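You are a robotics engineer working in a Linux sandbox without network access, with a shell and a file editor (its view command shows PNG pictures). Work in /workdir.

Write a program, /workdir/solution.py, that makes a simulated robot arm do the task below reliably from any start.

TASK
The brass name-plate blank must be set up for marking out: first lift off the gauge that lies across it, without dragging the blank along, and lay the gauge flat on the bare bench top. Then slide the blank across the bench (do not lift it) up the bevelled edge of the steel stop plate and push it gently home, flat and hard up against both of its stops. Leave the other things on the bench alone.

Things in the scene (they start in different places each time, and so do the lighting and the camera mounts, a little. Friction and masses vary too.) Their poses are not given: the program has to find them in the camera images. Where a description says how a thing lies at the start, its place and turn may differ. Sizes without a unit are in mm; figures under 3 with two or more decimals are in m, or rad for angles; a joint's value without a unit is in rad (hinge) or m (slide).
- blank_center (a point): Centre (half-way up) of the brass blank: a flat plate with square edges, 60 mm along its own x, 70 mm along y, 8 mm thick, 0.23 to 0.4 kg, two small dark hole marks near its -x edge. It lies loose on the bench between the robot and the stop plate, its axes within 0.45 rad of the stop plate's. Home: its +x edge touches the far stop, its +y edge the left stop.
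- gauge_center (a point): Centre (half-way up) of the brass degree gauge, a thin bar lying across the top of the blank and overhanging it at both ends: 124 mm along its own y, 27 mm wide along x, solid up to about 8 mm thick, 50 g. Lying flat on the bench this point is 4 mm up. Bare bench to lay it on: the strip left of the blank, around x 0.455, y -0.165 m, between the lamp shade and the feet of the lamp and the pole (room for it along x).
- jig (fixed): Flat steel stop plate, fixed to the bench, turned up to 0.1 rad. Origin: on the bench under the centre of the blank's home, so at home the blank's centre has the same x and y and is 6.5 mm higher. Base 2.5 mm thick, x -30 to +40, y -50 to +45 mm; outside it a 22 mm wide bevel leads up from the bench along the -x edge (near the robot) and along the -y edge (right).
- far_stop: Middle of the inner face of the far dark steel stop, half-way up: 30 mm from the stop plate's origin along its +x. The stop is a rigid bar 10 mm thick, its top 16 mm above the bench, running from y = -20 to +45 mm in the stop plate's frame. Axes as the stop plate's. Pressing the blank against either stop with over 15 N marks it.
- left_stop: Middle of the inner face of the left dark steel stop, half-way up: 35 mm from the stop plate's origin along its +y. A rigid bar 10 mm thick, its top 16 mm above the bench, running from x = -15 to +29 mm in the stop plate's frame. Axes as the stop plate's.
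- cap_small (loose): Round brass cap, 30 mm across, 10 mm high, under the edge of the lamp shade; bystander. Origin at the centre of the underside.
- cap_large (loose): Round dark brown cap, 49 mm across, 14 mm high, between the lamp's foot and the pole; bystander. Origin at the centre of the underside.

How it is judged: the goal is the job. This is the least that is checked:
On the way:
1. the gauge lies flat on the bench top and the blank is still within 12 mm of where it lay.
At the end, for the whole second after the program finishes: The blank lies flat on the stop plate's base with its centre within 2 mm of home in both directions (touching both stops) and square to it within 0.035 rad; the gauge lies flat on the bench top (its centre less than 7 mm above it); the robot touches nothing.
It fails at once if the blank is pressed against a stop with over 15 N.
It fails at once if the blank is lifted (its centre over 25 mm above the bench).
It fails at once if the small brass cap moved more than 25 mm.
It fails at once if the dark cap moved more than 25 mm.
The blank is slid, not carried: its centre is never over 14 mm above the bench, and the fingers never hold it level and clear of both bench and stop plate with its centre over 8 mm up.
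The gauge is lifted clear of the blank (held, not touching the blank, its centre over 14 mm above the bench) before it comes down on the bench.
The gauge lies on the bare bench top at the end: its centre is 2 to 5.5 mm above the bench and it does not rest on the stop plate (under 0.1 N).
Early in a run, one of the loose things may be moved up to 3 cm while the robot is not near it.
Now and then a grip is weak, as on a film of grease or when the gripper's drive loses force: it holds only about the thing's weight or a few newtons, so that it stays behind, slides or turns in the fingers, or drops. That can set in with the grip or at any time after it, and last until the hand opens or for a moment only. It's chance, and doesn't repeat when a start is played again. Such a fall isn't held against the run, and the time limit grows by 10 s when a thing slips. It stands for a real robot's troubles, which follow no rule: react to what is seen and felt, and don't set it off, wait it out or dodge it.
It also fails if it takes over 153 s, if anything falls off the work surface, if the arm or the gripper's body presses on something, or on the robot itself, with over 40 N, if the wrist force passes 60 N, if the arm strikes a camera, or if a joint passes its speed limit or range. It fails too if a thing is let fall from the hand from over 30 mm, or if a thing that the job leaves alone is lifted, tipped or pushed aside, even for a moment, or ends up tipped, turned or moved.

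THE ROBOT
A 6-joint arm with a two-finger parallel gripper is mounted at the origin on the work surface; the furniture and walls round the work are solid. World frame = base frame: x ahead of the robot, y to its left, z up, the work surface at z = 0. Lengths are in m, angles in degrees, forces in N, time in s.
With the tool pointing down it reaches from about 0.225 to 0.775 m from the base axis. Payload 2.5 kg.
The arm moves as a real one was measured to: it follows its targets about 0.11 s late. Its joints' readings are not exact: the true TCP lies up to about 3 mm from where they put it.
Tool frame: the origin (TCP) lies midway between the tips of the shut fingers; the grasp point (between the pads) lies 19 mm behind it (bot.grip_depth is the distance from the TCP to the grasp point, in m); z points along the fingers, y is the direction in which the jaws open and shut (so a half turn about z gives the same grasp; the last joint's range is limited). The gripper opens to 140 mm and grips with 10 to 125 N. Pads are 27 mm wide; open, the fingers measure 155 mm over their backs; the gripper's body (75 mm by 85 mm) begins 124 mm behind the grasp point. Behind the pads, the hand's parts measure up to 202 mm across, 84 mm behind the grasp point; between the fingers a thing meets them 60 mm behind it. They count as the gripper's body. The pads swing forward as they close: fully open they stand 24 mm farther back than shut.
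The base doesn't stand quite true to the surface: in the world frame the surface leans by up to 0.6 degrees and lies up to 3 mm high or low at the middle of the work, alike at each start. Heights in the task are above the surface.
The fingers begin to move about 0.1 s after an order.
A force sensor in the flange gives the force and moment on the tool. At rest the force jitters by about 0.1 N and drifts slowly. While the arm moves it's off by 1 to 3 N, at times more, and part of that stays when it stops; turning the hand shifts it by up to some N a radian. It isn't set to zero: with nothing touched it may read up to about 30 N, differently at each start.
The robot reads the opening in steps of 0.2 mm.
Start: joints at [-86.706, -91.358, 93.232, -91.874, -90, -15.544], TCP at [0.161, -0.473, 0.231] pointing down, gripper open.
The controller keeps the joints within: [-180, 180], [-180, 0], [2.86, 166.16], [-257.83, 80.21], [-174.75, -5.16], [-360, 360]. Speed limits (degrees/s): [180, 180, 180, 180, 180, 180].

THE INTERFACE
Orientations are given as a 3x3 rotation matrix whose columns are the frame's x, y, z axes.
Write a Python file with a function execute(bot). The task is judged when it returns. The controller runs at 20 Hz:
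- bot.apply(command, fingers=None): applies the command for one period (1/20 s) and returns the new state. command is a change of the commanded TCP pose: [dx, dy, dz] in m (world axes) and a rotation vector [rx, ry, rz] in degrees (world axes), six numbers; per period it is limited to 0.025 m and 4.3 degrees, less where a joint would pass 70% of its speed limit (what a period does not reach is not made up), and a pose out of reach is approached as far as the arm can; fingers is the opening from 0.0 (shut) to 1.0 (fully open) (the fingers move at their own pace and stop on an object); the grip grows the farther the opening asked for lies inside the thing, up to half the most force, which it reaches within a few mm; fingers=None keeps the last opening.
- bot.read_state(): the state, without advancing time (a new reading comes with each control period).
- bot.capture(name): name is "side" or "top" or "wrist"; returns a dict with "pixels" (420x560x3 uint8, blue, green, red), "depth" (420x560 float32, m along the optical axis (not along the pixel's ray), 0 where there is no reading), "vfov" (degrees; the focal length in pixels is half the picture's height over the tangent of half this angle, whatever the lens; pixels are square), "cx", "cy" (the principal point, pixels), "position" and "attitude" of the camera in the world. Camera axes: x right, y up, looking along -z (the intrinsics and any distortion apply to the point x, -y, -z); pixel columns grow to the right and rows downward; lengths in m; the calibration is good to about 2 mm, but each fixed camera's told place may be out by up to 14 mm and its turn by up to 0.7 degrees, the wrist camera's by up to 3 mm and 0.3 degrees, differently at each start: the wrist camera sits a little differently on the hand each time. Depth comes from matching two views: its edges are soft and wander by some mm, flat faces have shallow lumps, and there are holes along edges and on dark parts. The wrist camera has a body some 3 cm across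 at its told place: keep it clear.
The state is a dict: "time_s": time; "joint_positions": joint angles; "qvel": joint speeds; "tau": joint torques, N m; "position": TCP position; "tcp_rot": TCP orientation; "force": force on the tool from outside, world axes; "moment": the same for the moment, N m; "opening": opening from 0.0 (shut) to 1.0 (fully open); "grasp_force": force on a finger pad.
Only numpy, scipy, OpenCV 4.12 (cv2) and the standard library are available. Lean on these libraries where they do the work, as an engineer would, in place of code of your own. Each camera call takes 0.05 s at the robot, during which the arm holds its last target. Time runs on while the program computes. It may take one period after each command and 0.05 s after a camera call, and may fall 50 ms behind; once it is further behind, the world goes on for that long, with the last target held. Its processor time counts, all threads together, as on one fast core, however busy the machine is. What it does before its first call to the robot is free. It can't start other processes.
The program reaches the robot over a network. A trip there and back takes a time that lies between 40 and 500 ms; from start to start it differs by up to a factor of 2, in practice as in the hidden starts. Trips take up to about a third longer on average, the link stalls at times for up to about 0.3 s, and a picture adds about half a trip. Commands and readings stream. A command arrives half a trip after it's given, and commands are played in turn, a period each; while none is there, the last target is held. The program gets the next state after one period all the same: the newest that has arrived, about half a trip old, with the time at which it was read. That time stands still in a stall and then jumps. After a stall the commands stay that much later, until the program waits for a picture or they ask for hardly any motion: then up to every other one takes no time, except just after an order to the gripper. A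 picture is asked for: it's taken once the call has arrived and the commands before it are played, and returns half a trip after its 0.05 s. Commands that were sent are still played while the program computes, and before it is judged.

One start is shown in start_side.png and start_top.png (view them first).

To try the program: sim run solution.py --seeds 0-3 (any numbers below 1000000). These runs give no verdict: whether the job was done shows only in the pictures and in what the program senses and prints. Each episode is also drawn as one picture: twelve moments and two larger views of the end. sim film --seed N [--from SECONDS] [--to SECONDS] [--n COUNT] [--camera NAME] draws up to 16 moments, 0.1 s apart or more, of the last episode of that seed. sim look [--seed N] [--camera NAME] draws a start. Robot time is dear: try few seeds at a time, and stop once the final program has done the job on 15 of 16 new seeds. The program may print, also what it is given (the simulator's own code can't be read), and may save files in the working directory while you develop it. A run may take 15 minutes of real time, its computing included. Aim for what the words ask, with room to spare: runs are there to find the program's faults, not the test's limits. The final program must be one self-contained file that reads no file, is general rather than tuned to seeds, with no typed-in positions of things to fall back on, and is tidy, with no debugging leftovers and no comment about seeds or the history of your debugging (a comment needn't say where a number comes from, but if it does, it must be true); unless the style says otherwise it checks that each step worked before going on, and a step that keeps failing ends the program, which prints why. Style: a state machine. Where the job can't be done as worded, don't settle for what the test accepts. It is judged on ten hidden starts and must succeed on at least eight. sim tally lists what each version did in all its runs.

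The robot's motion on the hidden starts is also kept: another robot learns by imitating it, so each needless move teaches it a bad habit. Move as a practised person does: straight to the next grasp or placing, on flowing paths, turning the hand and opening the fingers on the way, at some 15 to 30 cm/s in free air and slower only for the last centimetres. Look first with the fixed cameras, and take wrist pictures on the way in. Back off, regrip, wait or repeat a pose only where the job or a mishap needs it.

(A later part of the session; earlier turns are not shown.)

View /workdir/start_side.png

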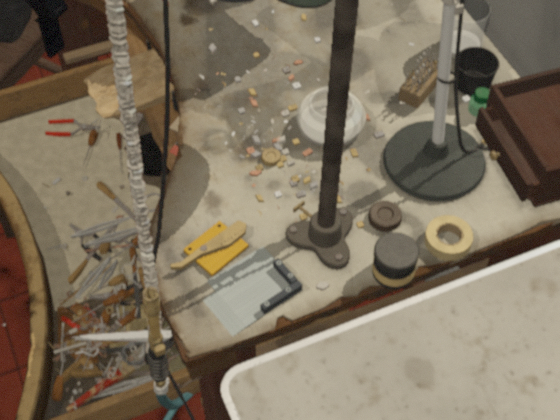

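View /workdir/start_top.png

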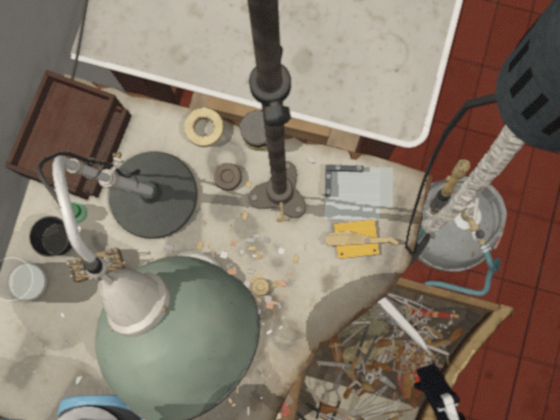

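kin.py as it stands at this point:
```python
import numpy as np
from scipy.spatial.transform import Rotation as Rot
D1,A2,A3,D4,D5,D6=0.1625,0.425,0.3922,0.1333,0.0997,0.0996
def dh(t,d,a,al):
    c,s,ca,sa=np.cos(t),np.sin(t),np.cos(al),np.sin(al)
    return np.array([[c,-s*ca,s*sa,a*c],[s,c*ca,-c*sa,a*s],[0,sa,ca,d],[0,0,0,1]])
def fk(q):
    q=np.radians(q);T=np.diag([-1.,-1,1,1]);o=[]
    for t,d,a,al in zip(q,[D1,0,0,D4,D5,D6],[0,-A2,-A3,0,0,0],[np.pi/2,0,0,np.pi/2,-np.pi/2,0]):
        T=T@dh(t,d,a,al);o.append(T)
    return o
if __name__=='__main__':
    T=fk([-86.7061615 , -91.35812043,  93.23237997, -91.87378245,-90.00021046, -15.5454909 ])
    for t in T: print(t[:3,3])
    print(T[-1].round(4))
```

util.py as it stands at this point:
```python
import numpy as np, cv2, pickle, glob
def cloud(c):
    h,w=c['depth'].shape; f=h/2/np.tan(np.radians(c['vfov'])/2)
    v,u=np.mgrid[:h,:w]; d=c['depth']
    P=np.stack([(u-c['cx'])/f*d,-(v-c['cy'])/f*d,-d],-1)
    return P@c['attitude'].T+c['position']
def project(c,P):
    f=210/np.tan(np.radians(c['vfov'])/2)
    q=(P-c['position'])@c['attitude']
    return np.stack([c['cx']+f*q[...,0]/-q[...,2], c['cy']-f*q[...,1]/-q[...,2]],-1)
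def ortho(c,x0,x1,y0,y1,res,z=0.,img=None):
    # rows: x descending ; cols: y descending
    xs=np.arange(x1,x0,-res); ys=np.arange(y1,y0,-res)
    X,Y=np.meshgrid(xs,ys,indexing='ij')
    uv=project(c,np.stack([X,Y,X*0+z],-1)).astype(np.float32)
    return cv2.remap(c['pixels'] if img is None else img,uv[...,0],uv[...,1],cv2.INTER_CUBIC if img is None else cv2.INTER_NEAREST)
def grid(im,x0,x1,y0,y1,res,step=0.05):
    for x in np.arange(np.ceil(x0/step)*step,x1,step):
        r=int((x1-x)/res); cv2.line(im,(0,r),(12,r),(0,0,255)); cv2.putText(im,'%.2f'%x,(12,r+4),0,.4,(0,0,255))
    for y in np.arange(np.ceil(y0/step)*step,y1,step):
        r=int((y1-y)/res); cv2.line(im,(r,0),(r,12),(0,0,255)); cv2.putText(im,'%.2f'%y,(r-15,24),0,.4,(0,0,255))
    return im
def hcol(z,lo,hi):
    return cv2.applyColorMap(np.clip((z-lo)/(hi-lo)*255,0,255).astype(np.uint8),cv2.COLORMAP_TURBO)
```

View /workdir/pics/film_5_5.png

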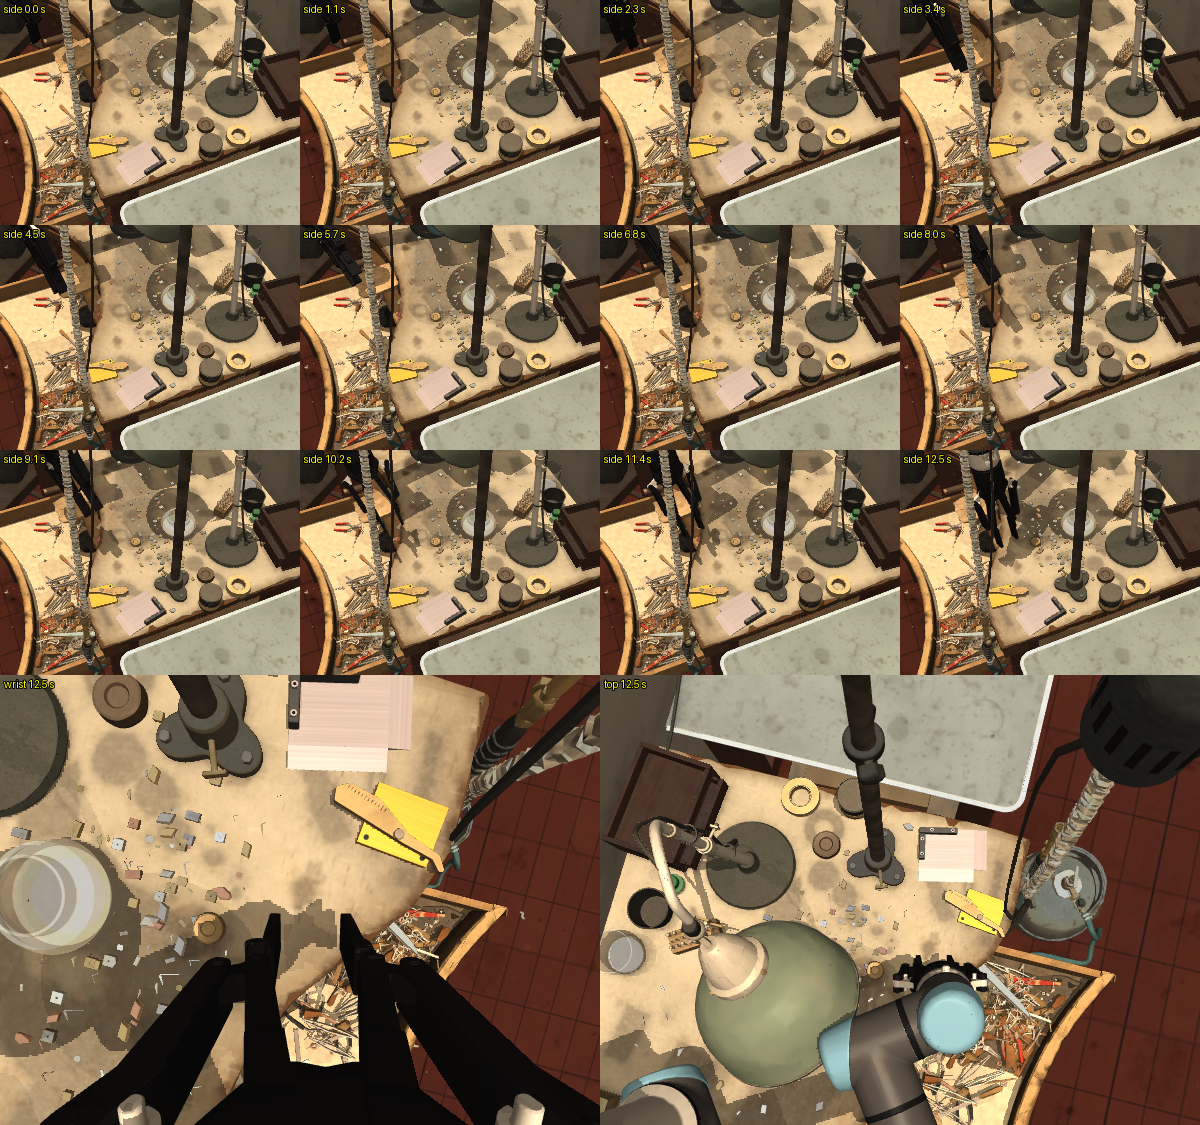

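```bash
cd /workdir; (cat mv.txt; cat <<'E'
def execute(bot):
    a=A(bot);a.cap('top');a.cap('side')
    def c(): a.hold(6);a.cap();a.save('survey')
    a.go([0.28,-0.42,0.17],down(-90,(0,-35)),0.3);c()
    a.go([0.30,-0.43,0.25],down(-90,(0,-70)));c()
    a.go([0.30,-0.40,0.25],down(-90,(30,-65)));c()
    a.go([0.32,-0.36,0.20],down(-90,(0,-55)));c()
    a.go([0.33,-0.38,0.12],down(0,(0,-30)));c()
    a.go([0.36,-0.38,0.12],down(0,(0,-15)));c()
    a.go([0.37,-0.38,0.07],down(80,(0,-10)));c();a.cap('top');a.cap('side')
    print(a.p,a.s['position'],a.s['joint_positions'])
    a.save('survey')
E
) > probe1.py
cat >> kin.py <<'E'
def capsules(p,R):
    z=R[:,2];P5=p-0.3434*z;q1=np.arctan2(P5[1],P5[0])-np.arcsin(0.134/np.hypot(*P5[:2]))
    rad=np.array([np.cos(q1),np.sin(q1),0]);lat=np.array([-rad[1],rad[0],0])
    a=np.cross(z,lat);a/=np.linalg.norm(a);W=P5-D5*a;J=W-0.134*lat
    return P5,W,J,a,lat
E
python - <<'E'
from kin import *
exec(open('mv.txt').read())
for p,R in [([0.30,-0.40,0.25],down(-90,(30,-65))),([0.32,-0.36,0.20],down(-90,(0,-55))),([0.33,-0.38,0.12],down(0,(0,-30))),([0.36,-0.38,0.12],down(0,(0,-15))),([0.37,-0.38,0.07],down(80,(0,-10))),([0.36,-0.33,0.08],down(0,(0,-10)))]:
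    P5,W,J,a,lat=capsules(np.array(p),R);B=W-0.025*a
    print(P5.round(3),W.round(3),np.linalg.norm(B-[0.295,-0.125,0.32]).round(3), np.linalg.norm(P5-[0.295,-0.125,0.32]).round(3))
E
```

```text
[ 0.004 -0.537  0.358] [ 0.015 -0.491  0.447] 0.474 0.505
[ 0.039 -0.36   0.397] [ 0.064 -0.27   0.433] 0.284 0.356
[ 0.158 -0.38   0.417] [ 0.152 -0.281  0.414] 0.216 0.305
[ 0.271 -0.38   0.452] [ 0.239 -0.286  0.443] 0.194 0.288
[ 0.31  -0.38   0.408] [ 0.271 -0.289  0.401] 0.165 0.27
[ 0.3   -0.33   0.418] [ 0.259 -0.24   0.411] 0.136 0.227
```

```bash
cd /workdir; sim run probe1.py --seeds 7; cat > v3.py <<'E'
from util import *
caps,log=pickle.load(open('data/survey.pkl','rb'))
ims=[c['pixels'] for c in caps[2:]]
while len(ims)%3: ims.append(ims[0]*0)
cv2.imwrite('a.png',np.vstack([np.hstack(ims[i:i+3]) for i in range(0,len(ims),3)]))
E
python v3.py
```

View /workdir/a.png

```text
seed 7: ran (20.37 s)
  peaks (forces smoothed over 0.04 s; joint_speed as a share of its limit): {'wrist_N': 1.47, 'joint_speed': 0.36}
  printed:
    [ 0.37 -0.38  0.07] [ 0.36967537 -0.37997679  0.0715995 ] [ -66.77548083  -86.51914808  114.50859474 -121.91762658  -80.64747659
     -143.85526382]
seed 7 drawn, picture: /workdir/pics/film_6_7.png
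1 run
```

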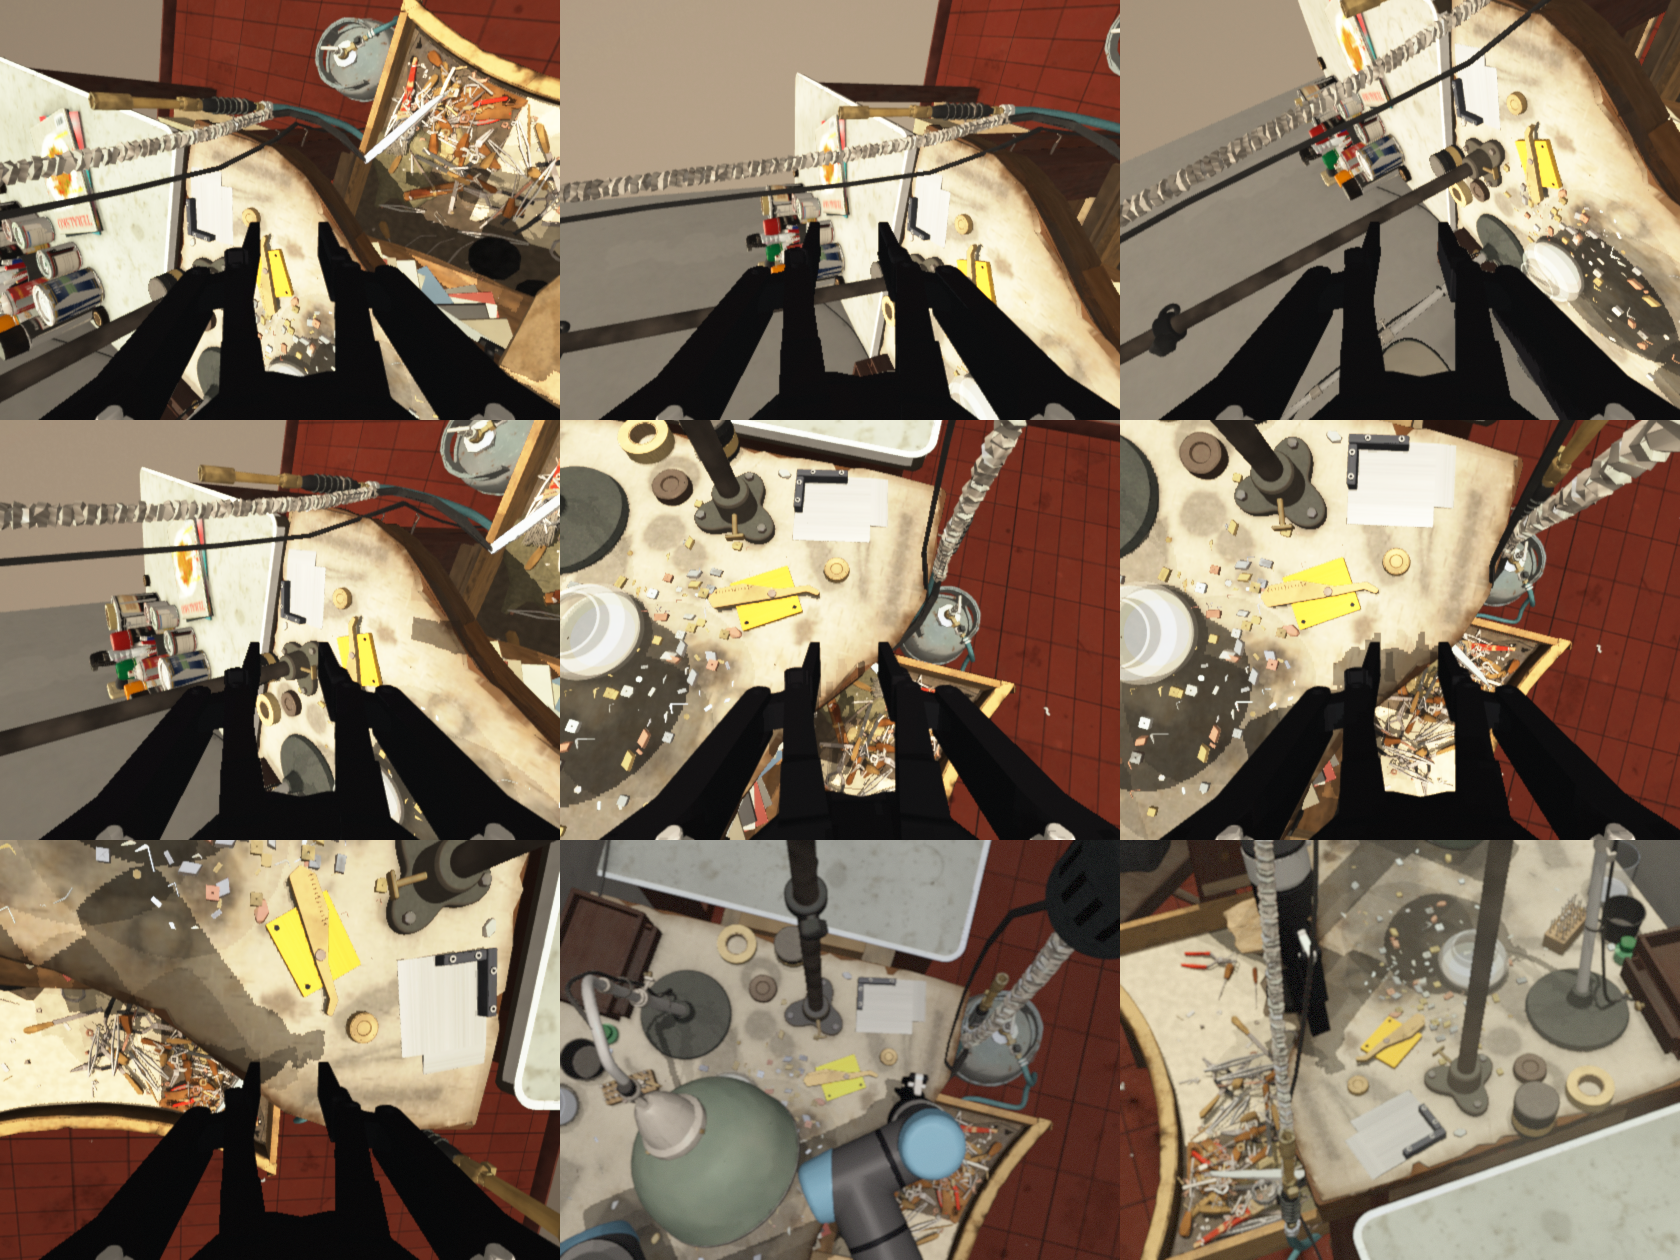

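```bash
cd /workdir; cat > v4.py <<'E'
from util import *
exec(open('v2.py').read().split("d=pickle")[0])
caps,log=pickle.load(open('data/survey.pkl','rb'))
Ps=[]
for c in caps:
    if c['name']!='wrist':continue
    P=cloud(c);d=c['depth'];ok=cv2.erode((d>0).astype(np.uint8),np.ones((1,1)))>0
    L=(P-c['s']['position'])@c['s']['tcp_rot']
    ok&=~((abs(L[...,0])<0.05)&(abs(L[...,1])<0.11)&(L[...,2]<0.01))
    g=np.hypot(*np.gradient(d));ok&=g<0.004
    Ps.append(P[ok])
    print(c['s']['tcp_rot'].T@(c['position']-c['s']['position']))
P=np.vstack(Ps);P=P[(P[:,2]>0.02)&(P[:,0]>0.3)&(P[:,0]<0.65)];P=P[np.argsort(P[:,2])]
a=plot(P,0,1,(0.2,0.7),(-0.6,0.05),hcol(P[:,2][:,None],0,0.6)[:,0],0.001)
b=plot(P,1,2,(-0.6,0.05),(-0.02,0.63),hcol(P[:,0][:,None],0.35,0.6)[:,0],0.001)
c=plot(P,0,2,(0.2,0.7),(-0.02,0.63),hcol(P[:,1][:,None],-0.6,-0.2)[:,0],0.001)
h=min(len(a),len(b),len(c))
cv2.imwrite('a.png',np.hstack([a[:h],b[:h],c[:h]]))
o=[]
for c in caps[6:9]:
    z=cloud(c)[...,2];a=hcol(z,-0.005,0.02);a[c['depth']==0]=0
    B=(0.28,0.62,-0.52,-0.12,0.0007)
    o.append(np.vstack([grid(ortho(c,*B),*B),grid(ortho(c,*B,img=a),*B)]))
cv2.imwrite('b.png',np.hstack(o))
E
python v4.py
```

View /workdir/a.png

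View /workdir/b.png

```text
[ 0.08198604 -0.00645329 -0.22292855]
[ 0.08198646 -0.00642978 -0.22292269]
[ 0.08198296 -0.0064314  -0.22291054]
[ 0.08197732 -0.00647214 -0.22292126]
[ 0.08196989 -0.00636508 -0.22296044]
[ 0.08194659 -0.00648312 -0.22290477]
[ 0.08197658 -0.0064385  -0.22291548]
```

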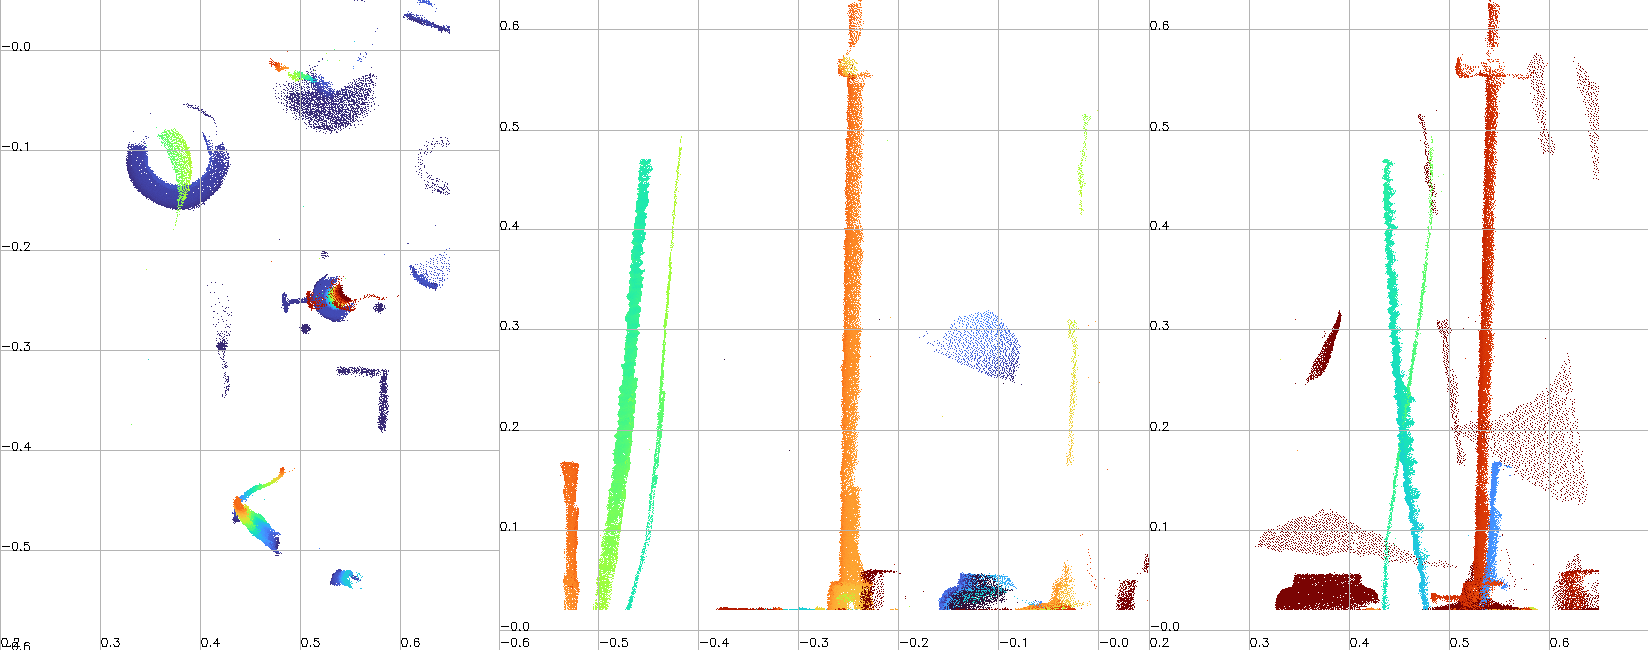

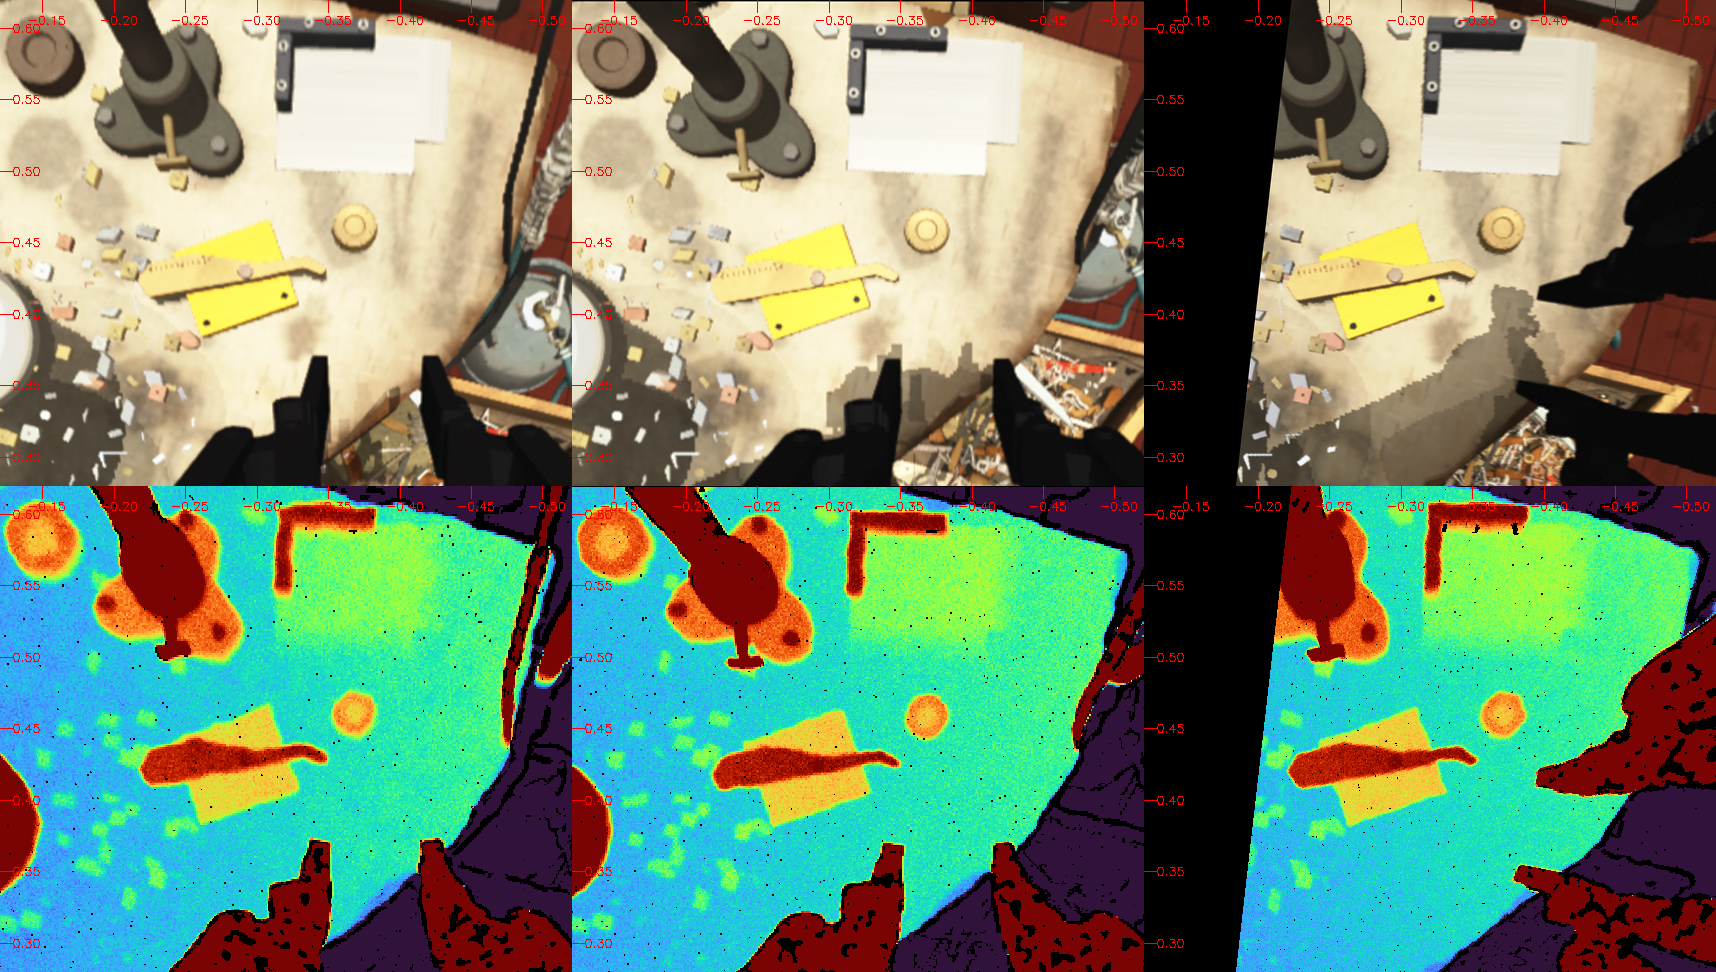

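```bash
cd /workdir; cat > v5.py <<'E'
from util import *
exec(open('v2.py').read().split("d=pickle")[0])
rows=[];ims=[]
for f in fs:
    d=pickle.load(open(f,'rb'));Ps=[];Cs=[]
    for n,col in(('top',(255,0,0)),('side',(0,160,0)),('wrist',(0,0,255))):
        c=d[n];P=cloud(c);ok=c['depth']>0
        P=P[ok];P=P[(P[:,2]>0.02)&(P[:,0]>0.38)&(P[:,0]<0.6)&(P[:,1]<-0.2)];Ps.append(P);Cs.append(np.tile(col,(len(P),1)))
    P=np.vstack(Ps);C=np.vstack(Cs)
    m=P[:,1]<-0.35
    rows.append(np.vstack([plot(P,1,2,(-0.6,-0.2),(0,0.55),C,0.001),plot(P[m],0,2,(0.3,0.7),(0,0.55),C[m],0.001)[:,:399]]) if 0 else np.vstack([plot(P,1,2,(-0.6,-0.2),(0,0.55),C,0.001)[:,:395],plot(P[m],0,2,(0.3,0.7),(0,0.55),C[m],0.001)[:,:395]]))
cv2.imwrite('a.png',np.hstack(rows))
E
python v5.py
```

View /workdir/a.png

```text
Traceback (most recent call last):
  File "/workdir/v5.py", line 7, in <module>
    c=d[n];P=cloud(c);ok=c['depth']>0
      ~^^^
TypeError: tuple indices must be integers or slices, not str
```

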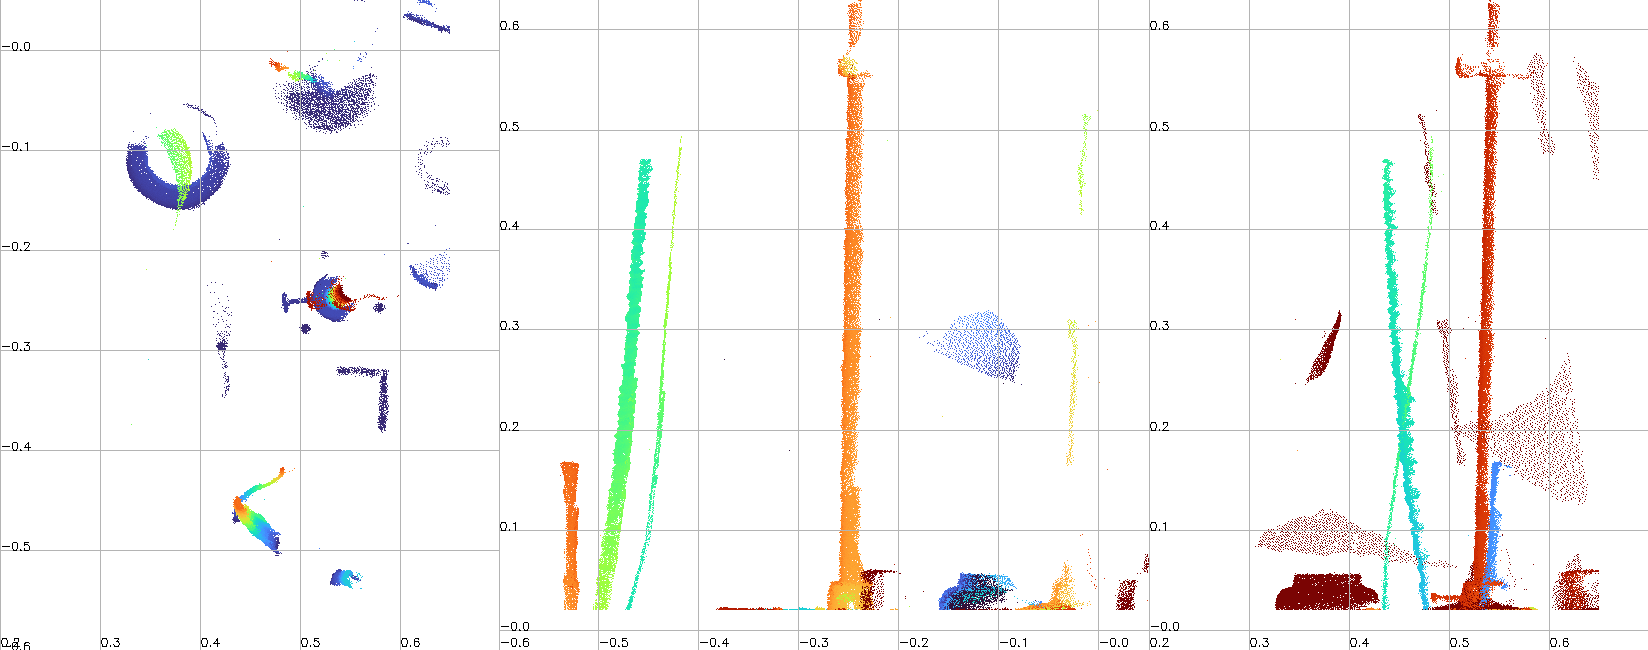

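```bash
cd /workdir; sed -i 's#data/s\*.pkl#data/s[0-9]*.pkl#' v2.py; python v5.py
```

View /workdir/a.png

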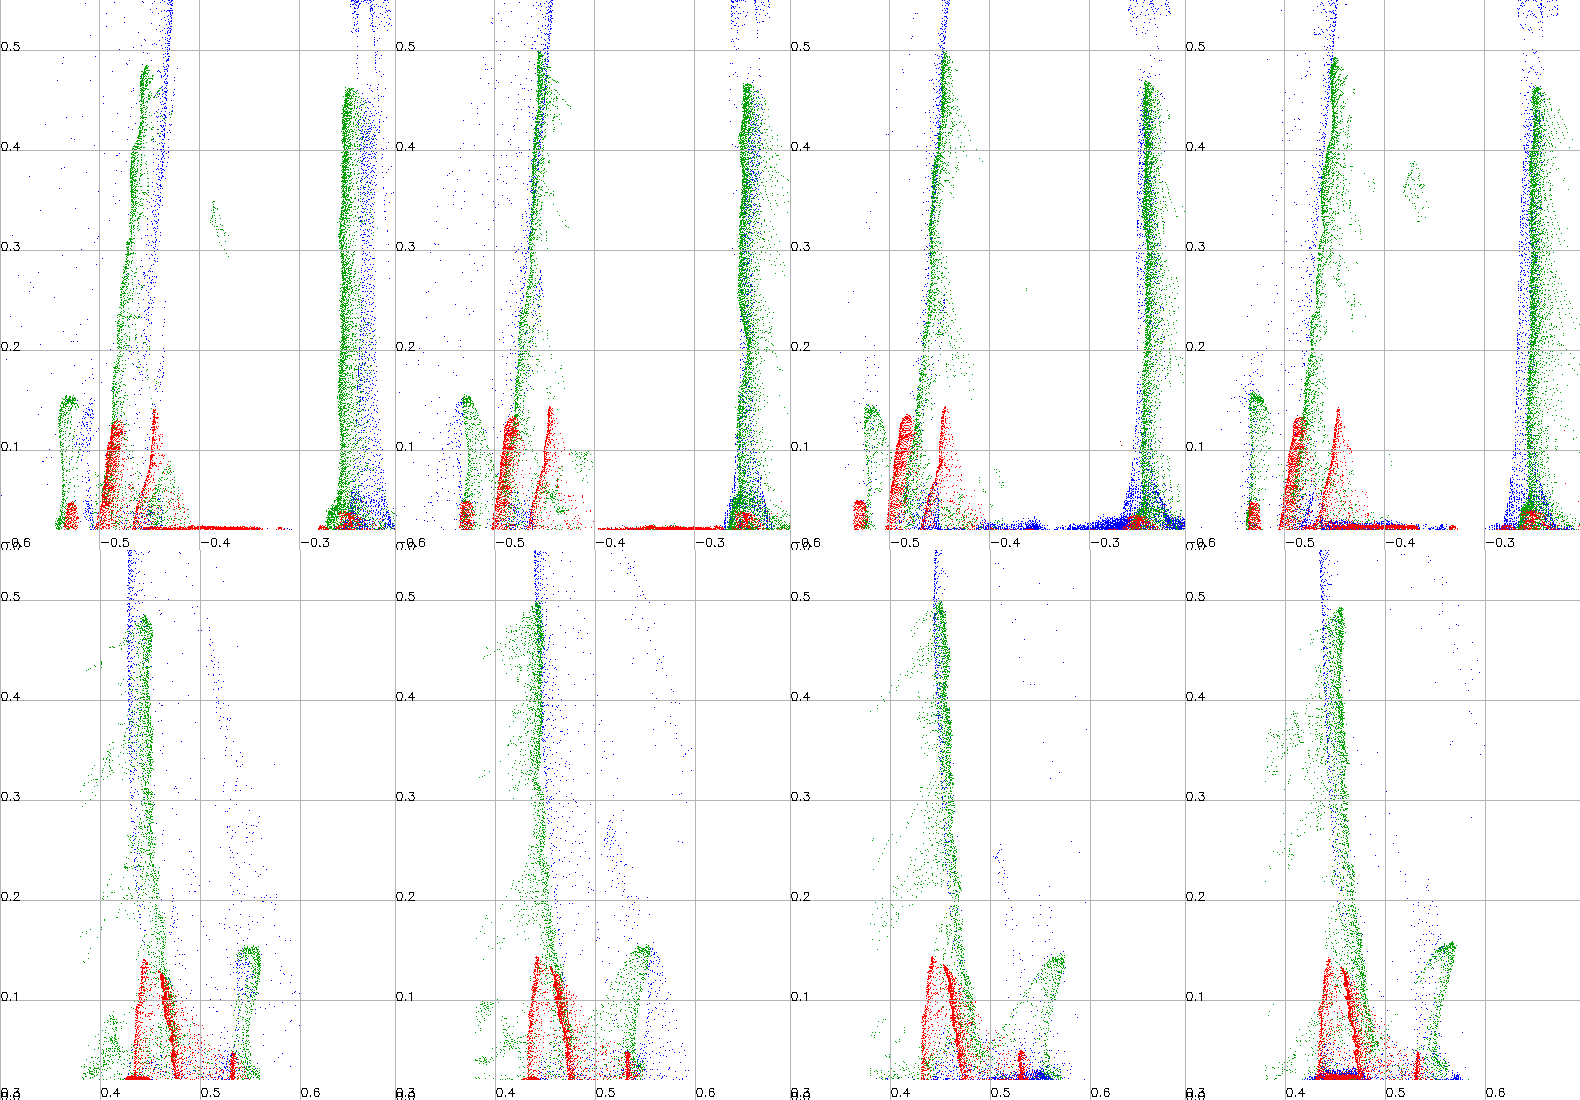

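```bash
cd /workdir; cat > v6.py <<'E'
from util import *
from scipy.optimize import least_squares
exec(open('v2.py').read().split("d=pickle")[0])
caps,log=pickle.load(open('data/survey.pkl','rb'))
tops=[pickle.load(open(f,'rb'))['top'] for f in fs]+[caps[0]]
allP=[]
for c in tops:
    P=cloud(c);d=c['depth'];ok=(d>0)&(np.hypot(*np.gradient(cv2.medianBlur(d,5)))<0.006)
    P=P[ok]
    pole=P[(np.hypot(P[:,0]-0.54,P[:,1]+0.245)<0.04)&(P[:,2]>0.25)&(P[:,2]<0.4)]
    L=P[(np.hypot(P[:,0]-0.29,P[:,1]+0.12)<0.13)&(P[:,2]>0.28)&(P[:,2]<0.45)&(P[:,1]<-0.1)]
    r=least_squares(lambda x:np.linalg.norm(L-x[:3],axis=1)-x[3],[.29,-.12,.32,.1],loss='cauchy',f_scale=0.003)
    off=np.median(pole,0)
    print(r.x.round(4),off.round(4),len(pole),(r.x[:2]-off[:2]).round(4),L[:,1].min())
W=[];Hn=[]
for c in caps:
    if c['name']!='wrist':continue
    P=cloud(c);d=c['depth'];ok=(d>0)&(np.hypot(*np.gradient(d))<0.004)
    L=(P-c['s']['position'])@c['s']['tcp_rot'];h=((abs(L[...,0])<0.05)&(abs(L[...,1])<0.11)&(L[...,2]<0.01))
    W.append(P[ok&~h]);Hn.append(L[ok&h])
W=np.vstack(W);Hn=np.vstack(Hn)
L=W[(np.hypot(W[:,0]-0.29,W[:,1]+0.12)<0.13)&(W[:,2]>0.2)&(W[:,2]<0.45)]
print(np.percentile(np.linalg.norm(L-[.288,-.122,.32],axis=1),[5,50,95]))
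for z in [.02,.05,.1,.15,.2,.25,.3,.35,.4,.45,.49]:
    S=W[abs(W[:,2]-z)<0.006]
    p=S[np.hypot(S[:,0]-0.54,S[:,1]+0.25)<0.04];q=S[(S[:,0]>0.42)&(S[:,0]<0.5)&(S[:,1]<-0.4)&(S[:,1]>-0.52)]
    yb=np.interp(z,[0,.1,.2,.3,.45],[-0.485,-0.465,-0.45,-0.443,-0.433])
    f=lambda p:(np.percentile(p[:,:2],[3,97],axis=0).T.round(3).tolist() if len(p) else None)
    print(z,'pole',f(p),'cable',f(q[q[:,1]>yb]),'shaft',f(q[q[:,1]<yb]))
c=pickle.load(open(fs[0],'rb'));s=c['s'];c=c['wrist'];L=((cloud(c)-s['position'])@s['tcp_rot'])[(c['depth']>0)&(np.hypot(*np.gradient(c['depth']))<0.004)]
L=L[(abs(L[:,0])<0.06)&(abs(L[:,1])<0.12)&(L[:,2]<0.01)]
o=[]
for X in (Hn,L):
    X=X*[10,10,-10]
    o.append(np.hstack([plot(X,1,2,(-1.2,1.2),(-0.1,1.7),hcol(X[:,0][:,None],0,.4)[:,0],0.003),plot(X,0,2,(-.5,.6),(-0.1,1.7),hcol(abs(X[:,1])[:,None],0,1)[:,0],0.003)]))
cv2.imwrite('a.png',np.vstack(o))
E
python v6.py; rm pics/look*; for s in $(seq 16 63); do sim look --seed $s --camera top; done >looks.txt; python -c "
import cv2,numpy as np
ims=[cv2.imread(l.split()[1])[120:320,190:450] for l in open('looks.txt')]
for k,i in enumerate(ims): cv2.putText(i,str(k+16),(2,14),0,.5,(0,0,255),2)
cv2.imwrite('b.png',np.vstack([np.hstack(ims[i:i+8]) for i in range(0,48,8)]))
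"
```

View /workdir/a.png

View /workdir/b.png

```text
[ 0.2787 -0.1123  0.318   0.1027] [ 0.5274 -0.2328  0.3622] 153 [-0.2488  0.1205] -0.20764269560794382
[ 0.2983 -0.1238  0.321   0.1034] [ 0.5472 -0.2454  0.3487] 169 [-0.2489  0.1216] -0.224751899745509
[ 0.298  -0.1235  0.3281  0.104 ] [ 0.5437 -0.2464  0.3726] 118 [-0.2456  0.1229] -0.22069622068201064
[ 0.2892 -0.1339  0.3251  0.1036] [ 0.5369 -0.2557  0.3457] 183 [-0.2477  0.1218] -0.2324097666455766
[ 0.2881 -0.127   0.3167  0.1031] [ 0.5326 -0.2471  0.352 ] 154 [-0.2445  0.1201] -0.22430211151886234
[0.10134802 0.10286111 0.10565884]
0.02 pole [[0.505, 0.577], [-0.281, -0.219]] cable [[0.433, 0.439], [-0.474, -0.468]] shaft [[0.474, 0.479], [-0.505, -0.492]]
0.05 pole [[0.517, 0.546], [-0.265, -0.231]] cable [[0.434, 0.439], [-0.465, -0.46]] shaft [[0.471, 0.477], [-0.501, -0.487]]
0.1 pole [[0.527, 0.538], [-0.257, -0.242]] cable [[0.438, 0.442], [-0.453, -0.448]] shaft [[0.463, 0.472], [-0.494, -0.479]]
0.15 pole [[0.528, 0.538], [-0.257, -0.246]] cable [[0.445, 0.448], [-0.447, -0.442]] shaft [[0.455, 0.461], [-0.486, -0.473]]
0.2 pole [[0.529, 0.54], [-0.257, -0.243]] cable [[0.452, 0.455], [-0.442, -0.437]] shaft [[0.451, 0.459], [-0.481, -0.466]]
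0.25 pole [[0.53, 0.541], [-0.256, -0.241]] cable [[0.459, 0.463], [-0.439, -0.436]] shaft [[0.446, 0.454], [-0.476, -0.463]]
0.3 pole [[0.531, 0.542], [-0.255, -0.239]] cable [[0.467, 0.471], [-0.435, -0.433]] shaft [[0.441, 0.449], [-0.471, -0.461]]
0.35 pole [[0.533, 0.543], [-0.254, -0.239]] cable [[0.474, 0.477], [-0.431, -0.429]] shaft [[0.439, 0.447], [-0.469, -0.457]]
0.4 pole [[0.535, 0.544], [-0.253, -0.238]] cable [[0.479, 0.482], [-0.427, -0.425]] shaft [[0.437, 0.445], [-0.465, -0.454]]
0.45 pole [[0.535, 0.545], [-0.253, -0.239]] cable [[0.48, 0.491], [-0.423, -0.42]] shaft [[0.434, 0.441], [-0.46, -0.45]]
0.49 pole [[0.537, 0.546], [-0.252, -0.238]] cable [[0.482, 0.484], [-0.419, -0.417]] shaft None
```

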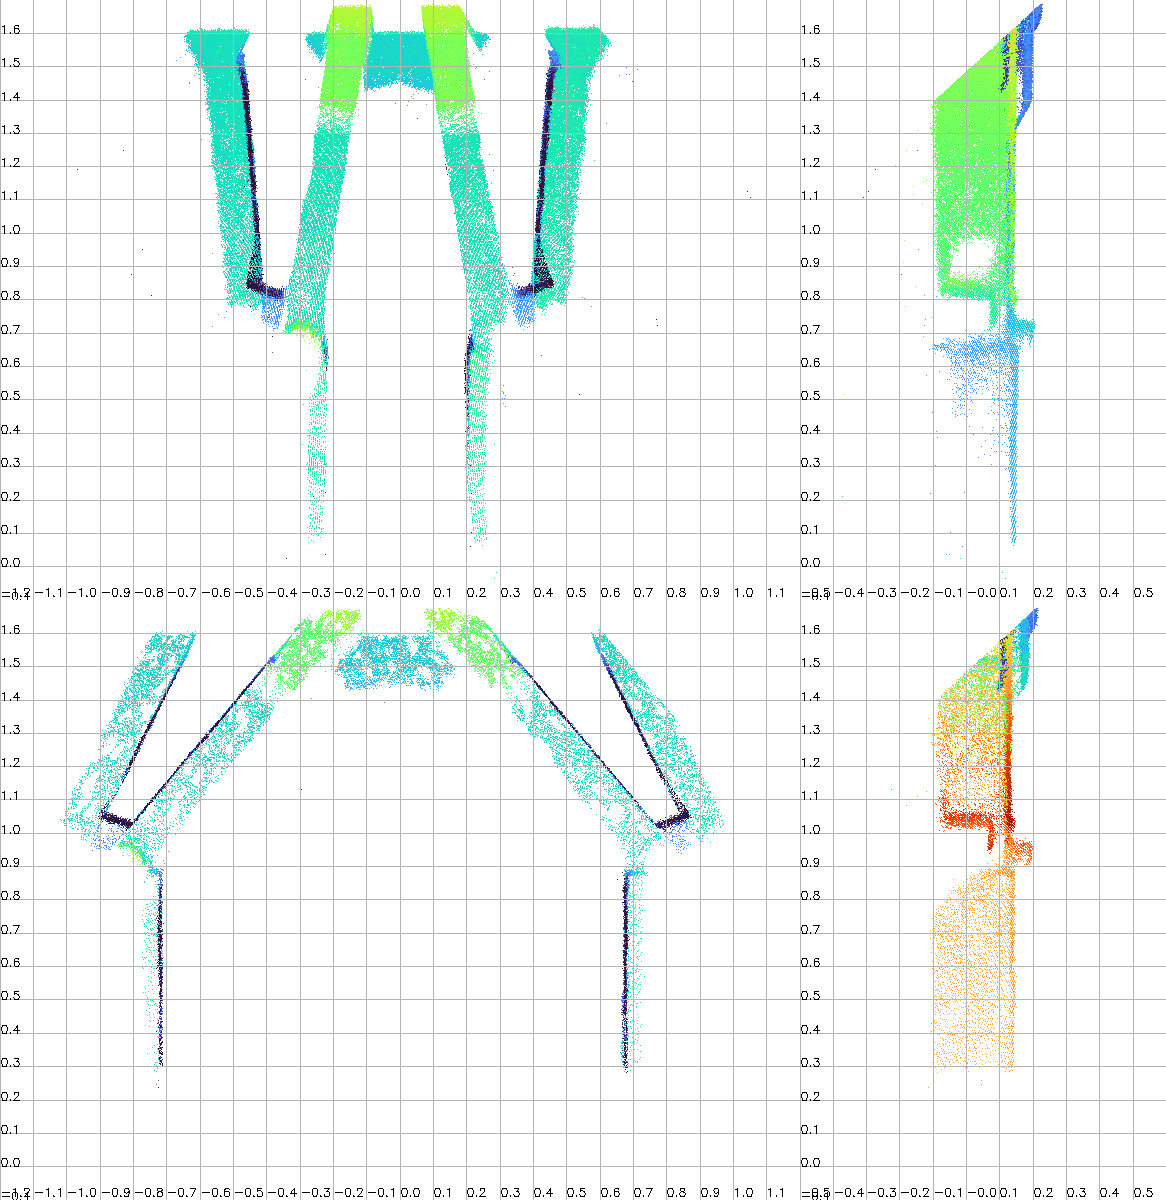

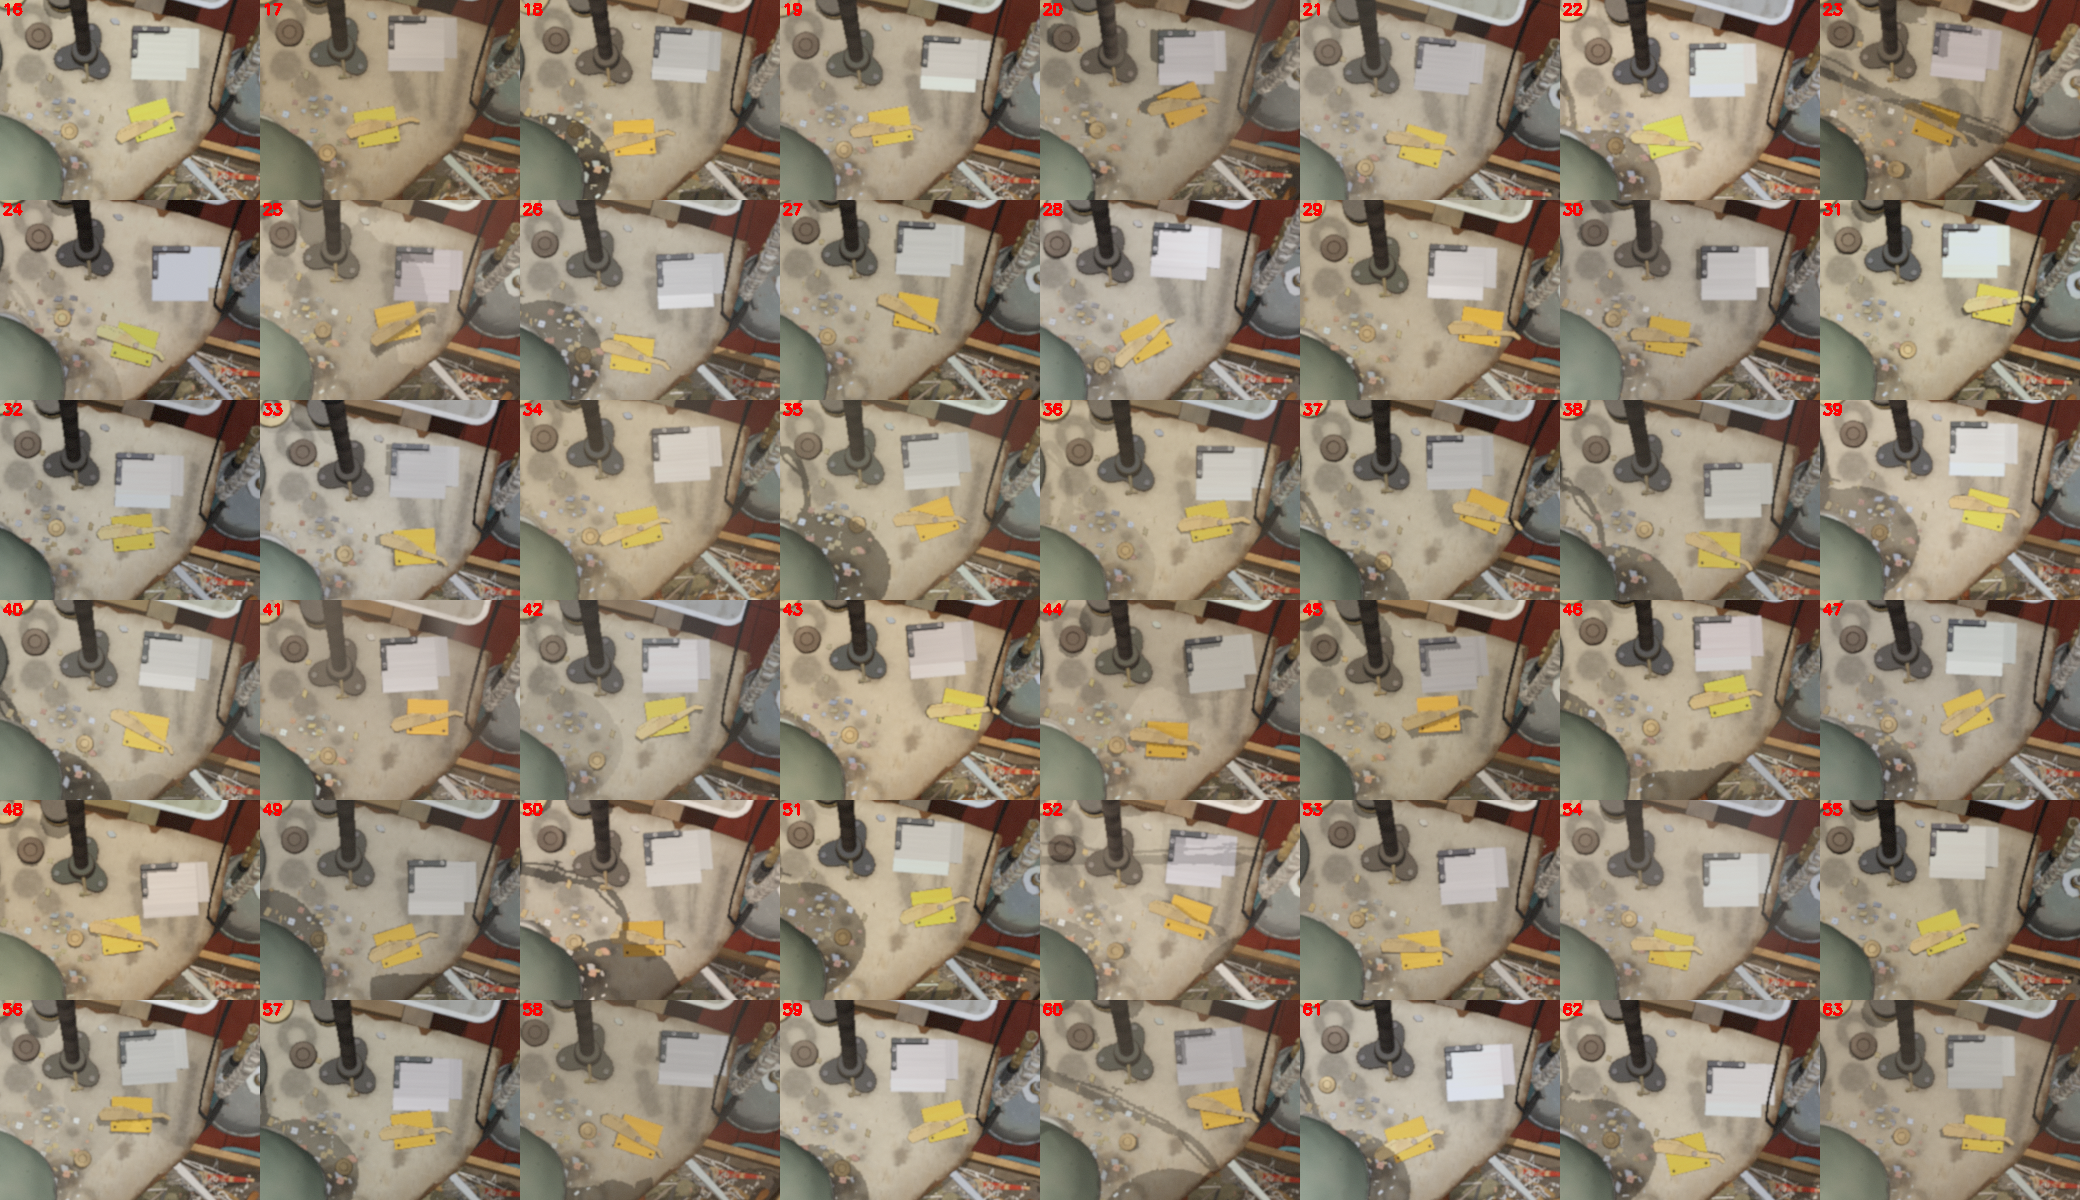

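```bash
cd /workdir; cat > v7.py <<'E'
from util import *
fs=sorted(glob.glob('data/s[0-9]*.pkl'))
for f in fs:
    c=pickle.load(open(f,'rb'));s=c['s'];c=c['wrist'];d=c['depth']
    ok=cv2.erode((d>0).astype(np.uint8),np.ones((3,3)))>0
    ok&=(cv2.dilate(d,np.ones((5,5)))-np.where(d>0,d,9)<0.01)
    L=((cloud(c)-s['position'])@s['tcp_rot'])[ok]*1000
    x,y,z=L.T;z=-z
    pad=(abs(x)<9)&(z>40)&(z<80)&(abs(abs(y)-70)<6)
    yl,yr=np.median(y[pad&(y>0)]),np.median(y[pad&(y<0)])
    print('pad',pad.sum(),round(yl,2),round(yr,2),'mid',round((yl+yr)/2,2),'gap',round(yl-yr,2))
    y=y-(yl+yr)/2
    # upper face of inner link
    m=(abs(x)<8)&(z>110)&(z<140)&(abs(abs(y)-(80-(z-103)*0.88))<6)
    A=np.polyfit(abs(y[m]),z[m],1);print('  link',m.sum(),A,np.polyval(A,60),np.std(z[m]-np.polyval(A,abs(y[m]))))
    m=(x>8)&(x<20)&(z>110)&(z<135)&(abs(abs(y)-(80-(z-103)*0.88)+8)<3)
    print('  side',m.sum(),np.median(x[m]),x[m].std())
    m=(x>8)&(x<20)&(z>40)&(z<80)&(abs(abs(y)-74)<2)
    print('  padside',m.sum(),np.median(x[m]),x[m].std())
    P=cloud(c)[d>0];m=(abs(P[:,2])<0.01)&(abs(P[:,0]-0.38)<0.03)&(abs(P[:,1]+0.37)<0.04);print('  bench',np.median(P[m,2]))
    m=(abs(x)<9)&(z<40)&(abs(abs(y)-70)<4);print('  tip',np.percentile(z[m],[0,1,5]))
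E
python v7.py
```

```text
pad 1549 67.62 -71.87 mid -2.13 gap 139.49
  link 1059 [ -1.17482959 195.08767141] 124.59789617894268 0.30703889298288045
  side 1030 12.395191569967793 0.4427121080992463
  padside 129 13.633886703797323 0.42120103756023336
  bench 0.005137099852477789
  tip [-642.17942272 -641.06861625 -638.42349129]
pad 1398 70.98 -69.34 mid 0.82 gap 140.31
  link 796 [ -1.1759963  195.33703102] 124.77725325137258 0.33127516876739493
  side 988 11.728211768550839 0.4301679042071836
  padside 68 13.098917972519768 0.2960760729513958
  bench 0.004679173720412655
  tip [-645.18700884 -644.39772185 -641.34090649]
pad 1358 70.29 -69.42 mid 0.44 gap 139.71
  link 1213 [ -1.17452159 194.25266872] 123.78137358906565 0.2700921482869849
  side 1048 11.181001332462696 0.4351498606920086
  padside 74 12.377148502673883 0.30126593514343625
  bench 0.0025754816341121423
  tip [-642.36377355 -641.48936446 -639.77187649]
pad 1351 69.96 -70.0 mid -0.02 gap 139.96
  link 854 [ -1.17277634 195.71936038] 125.35278011387086 0.3381934355822624
  side 969 13.619423846282295 0.4256077524060123
  padside 114 14.922806593585856 0.37441953610201933
  bench 0.005998890950036362
  tip [-641.30054998 -640.72834494 -638.55110022]
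```

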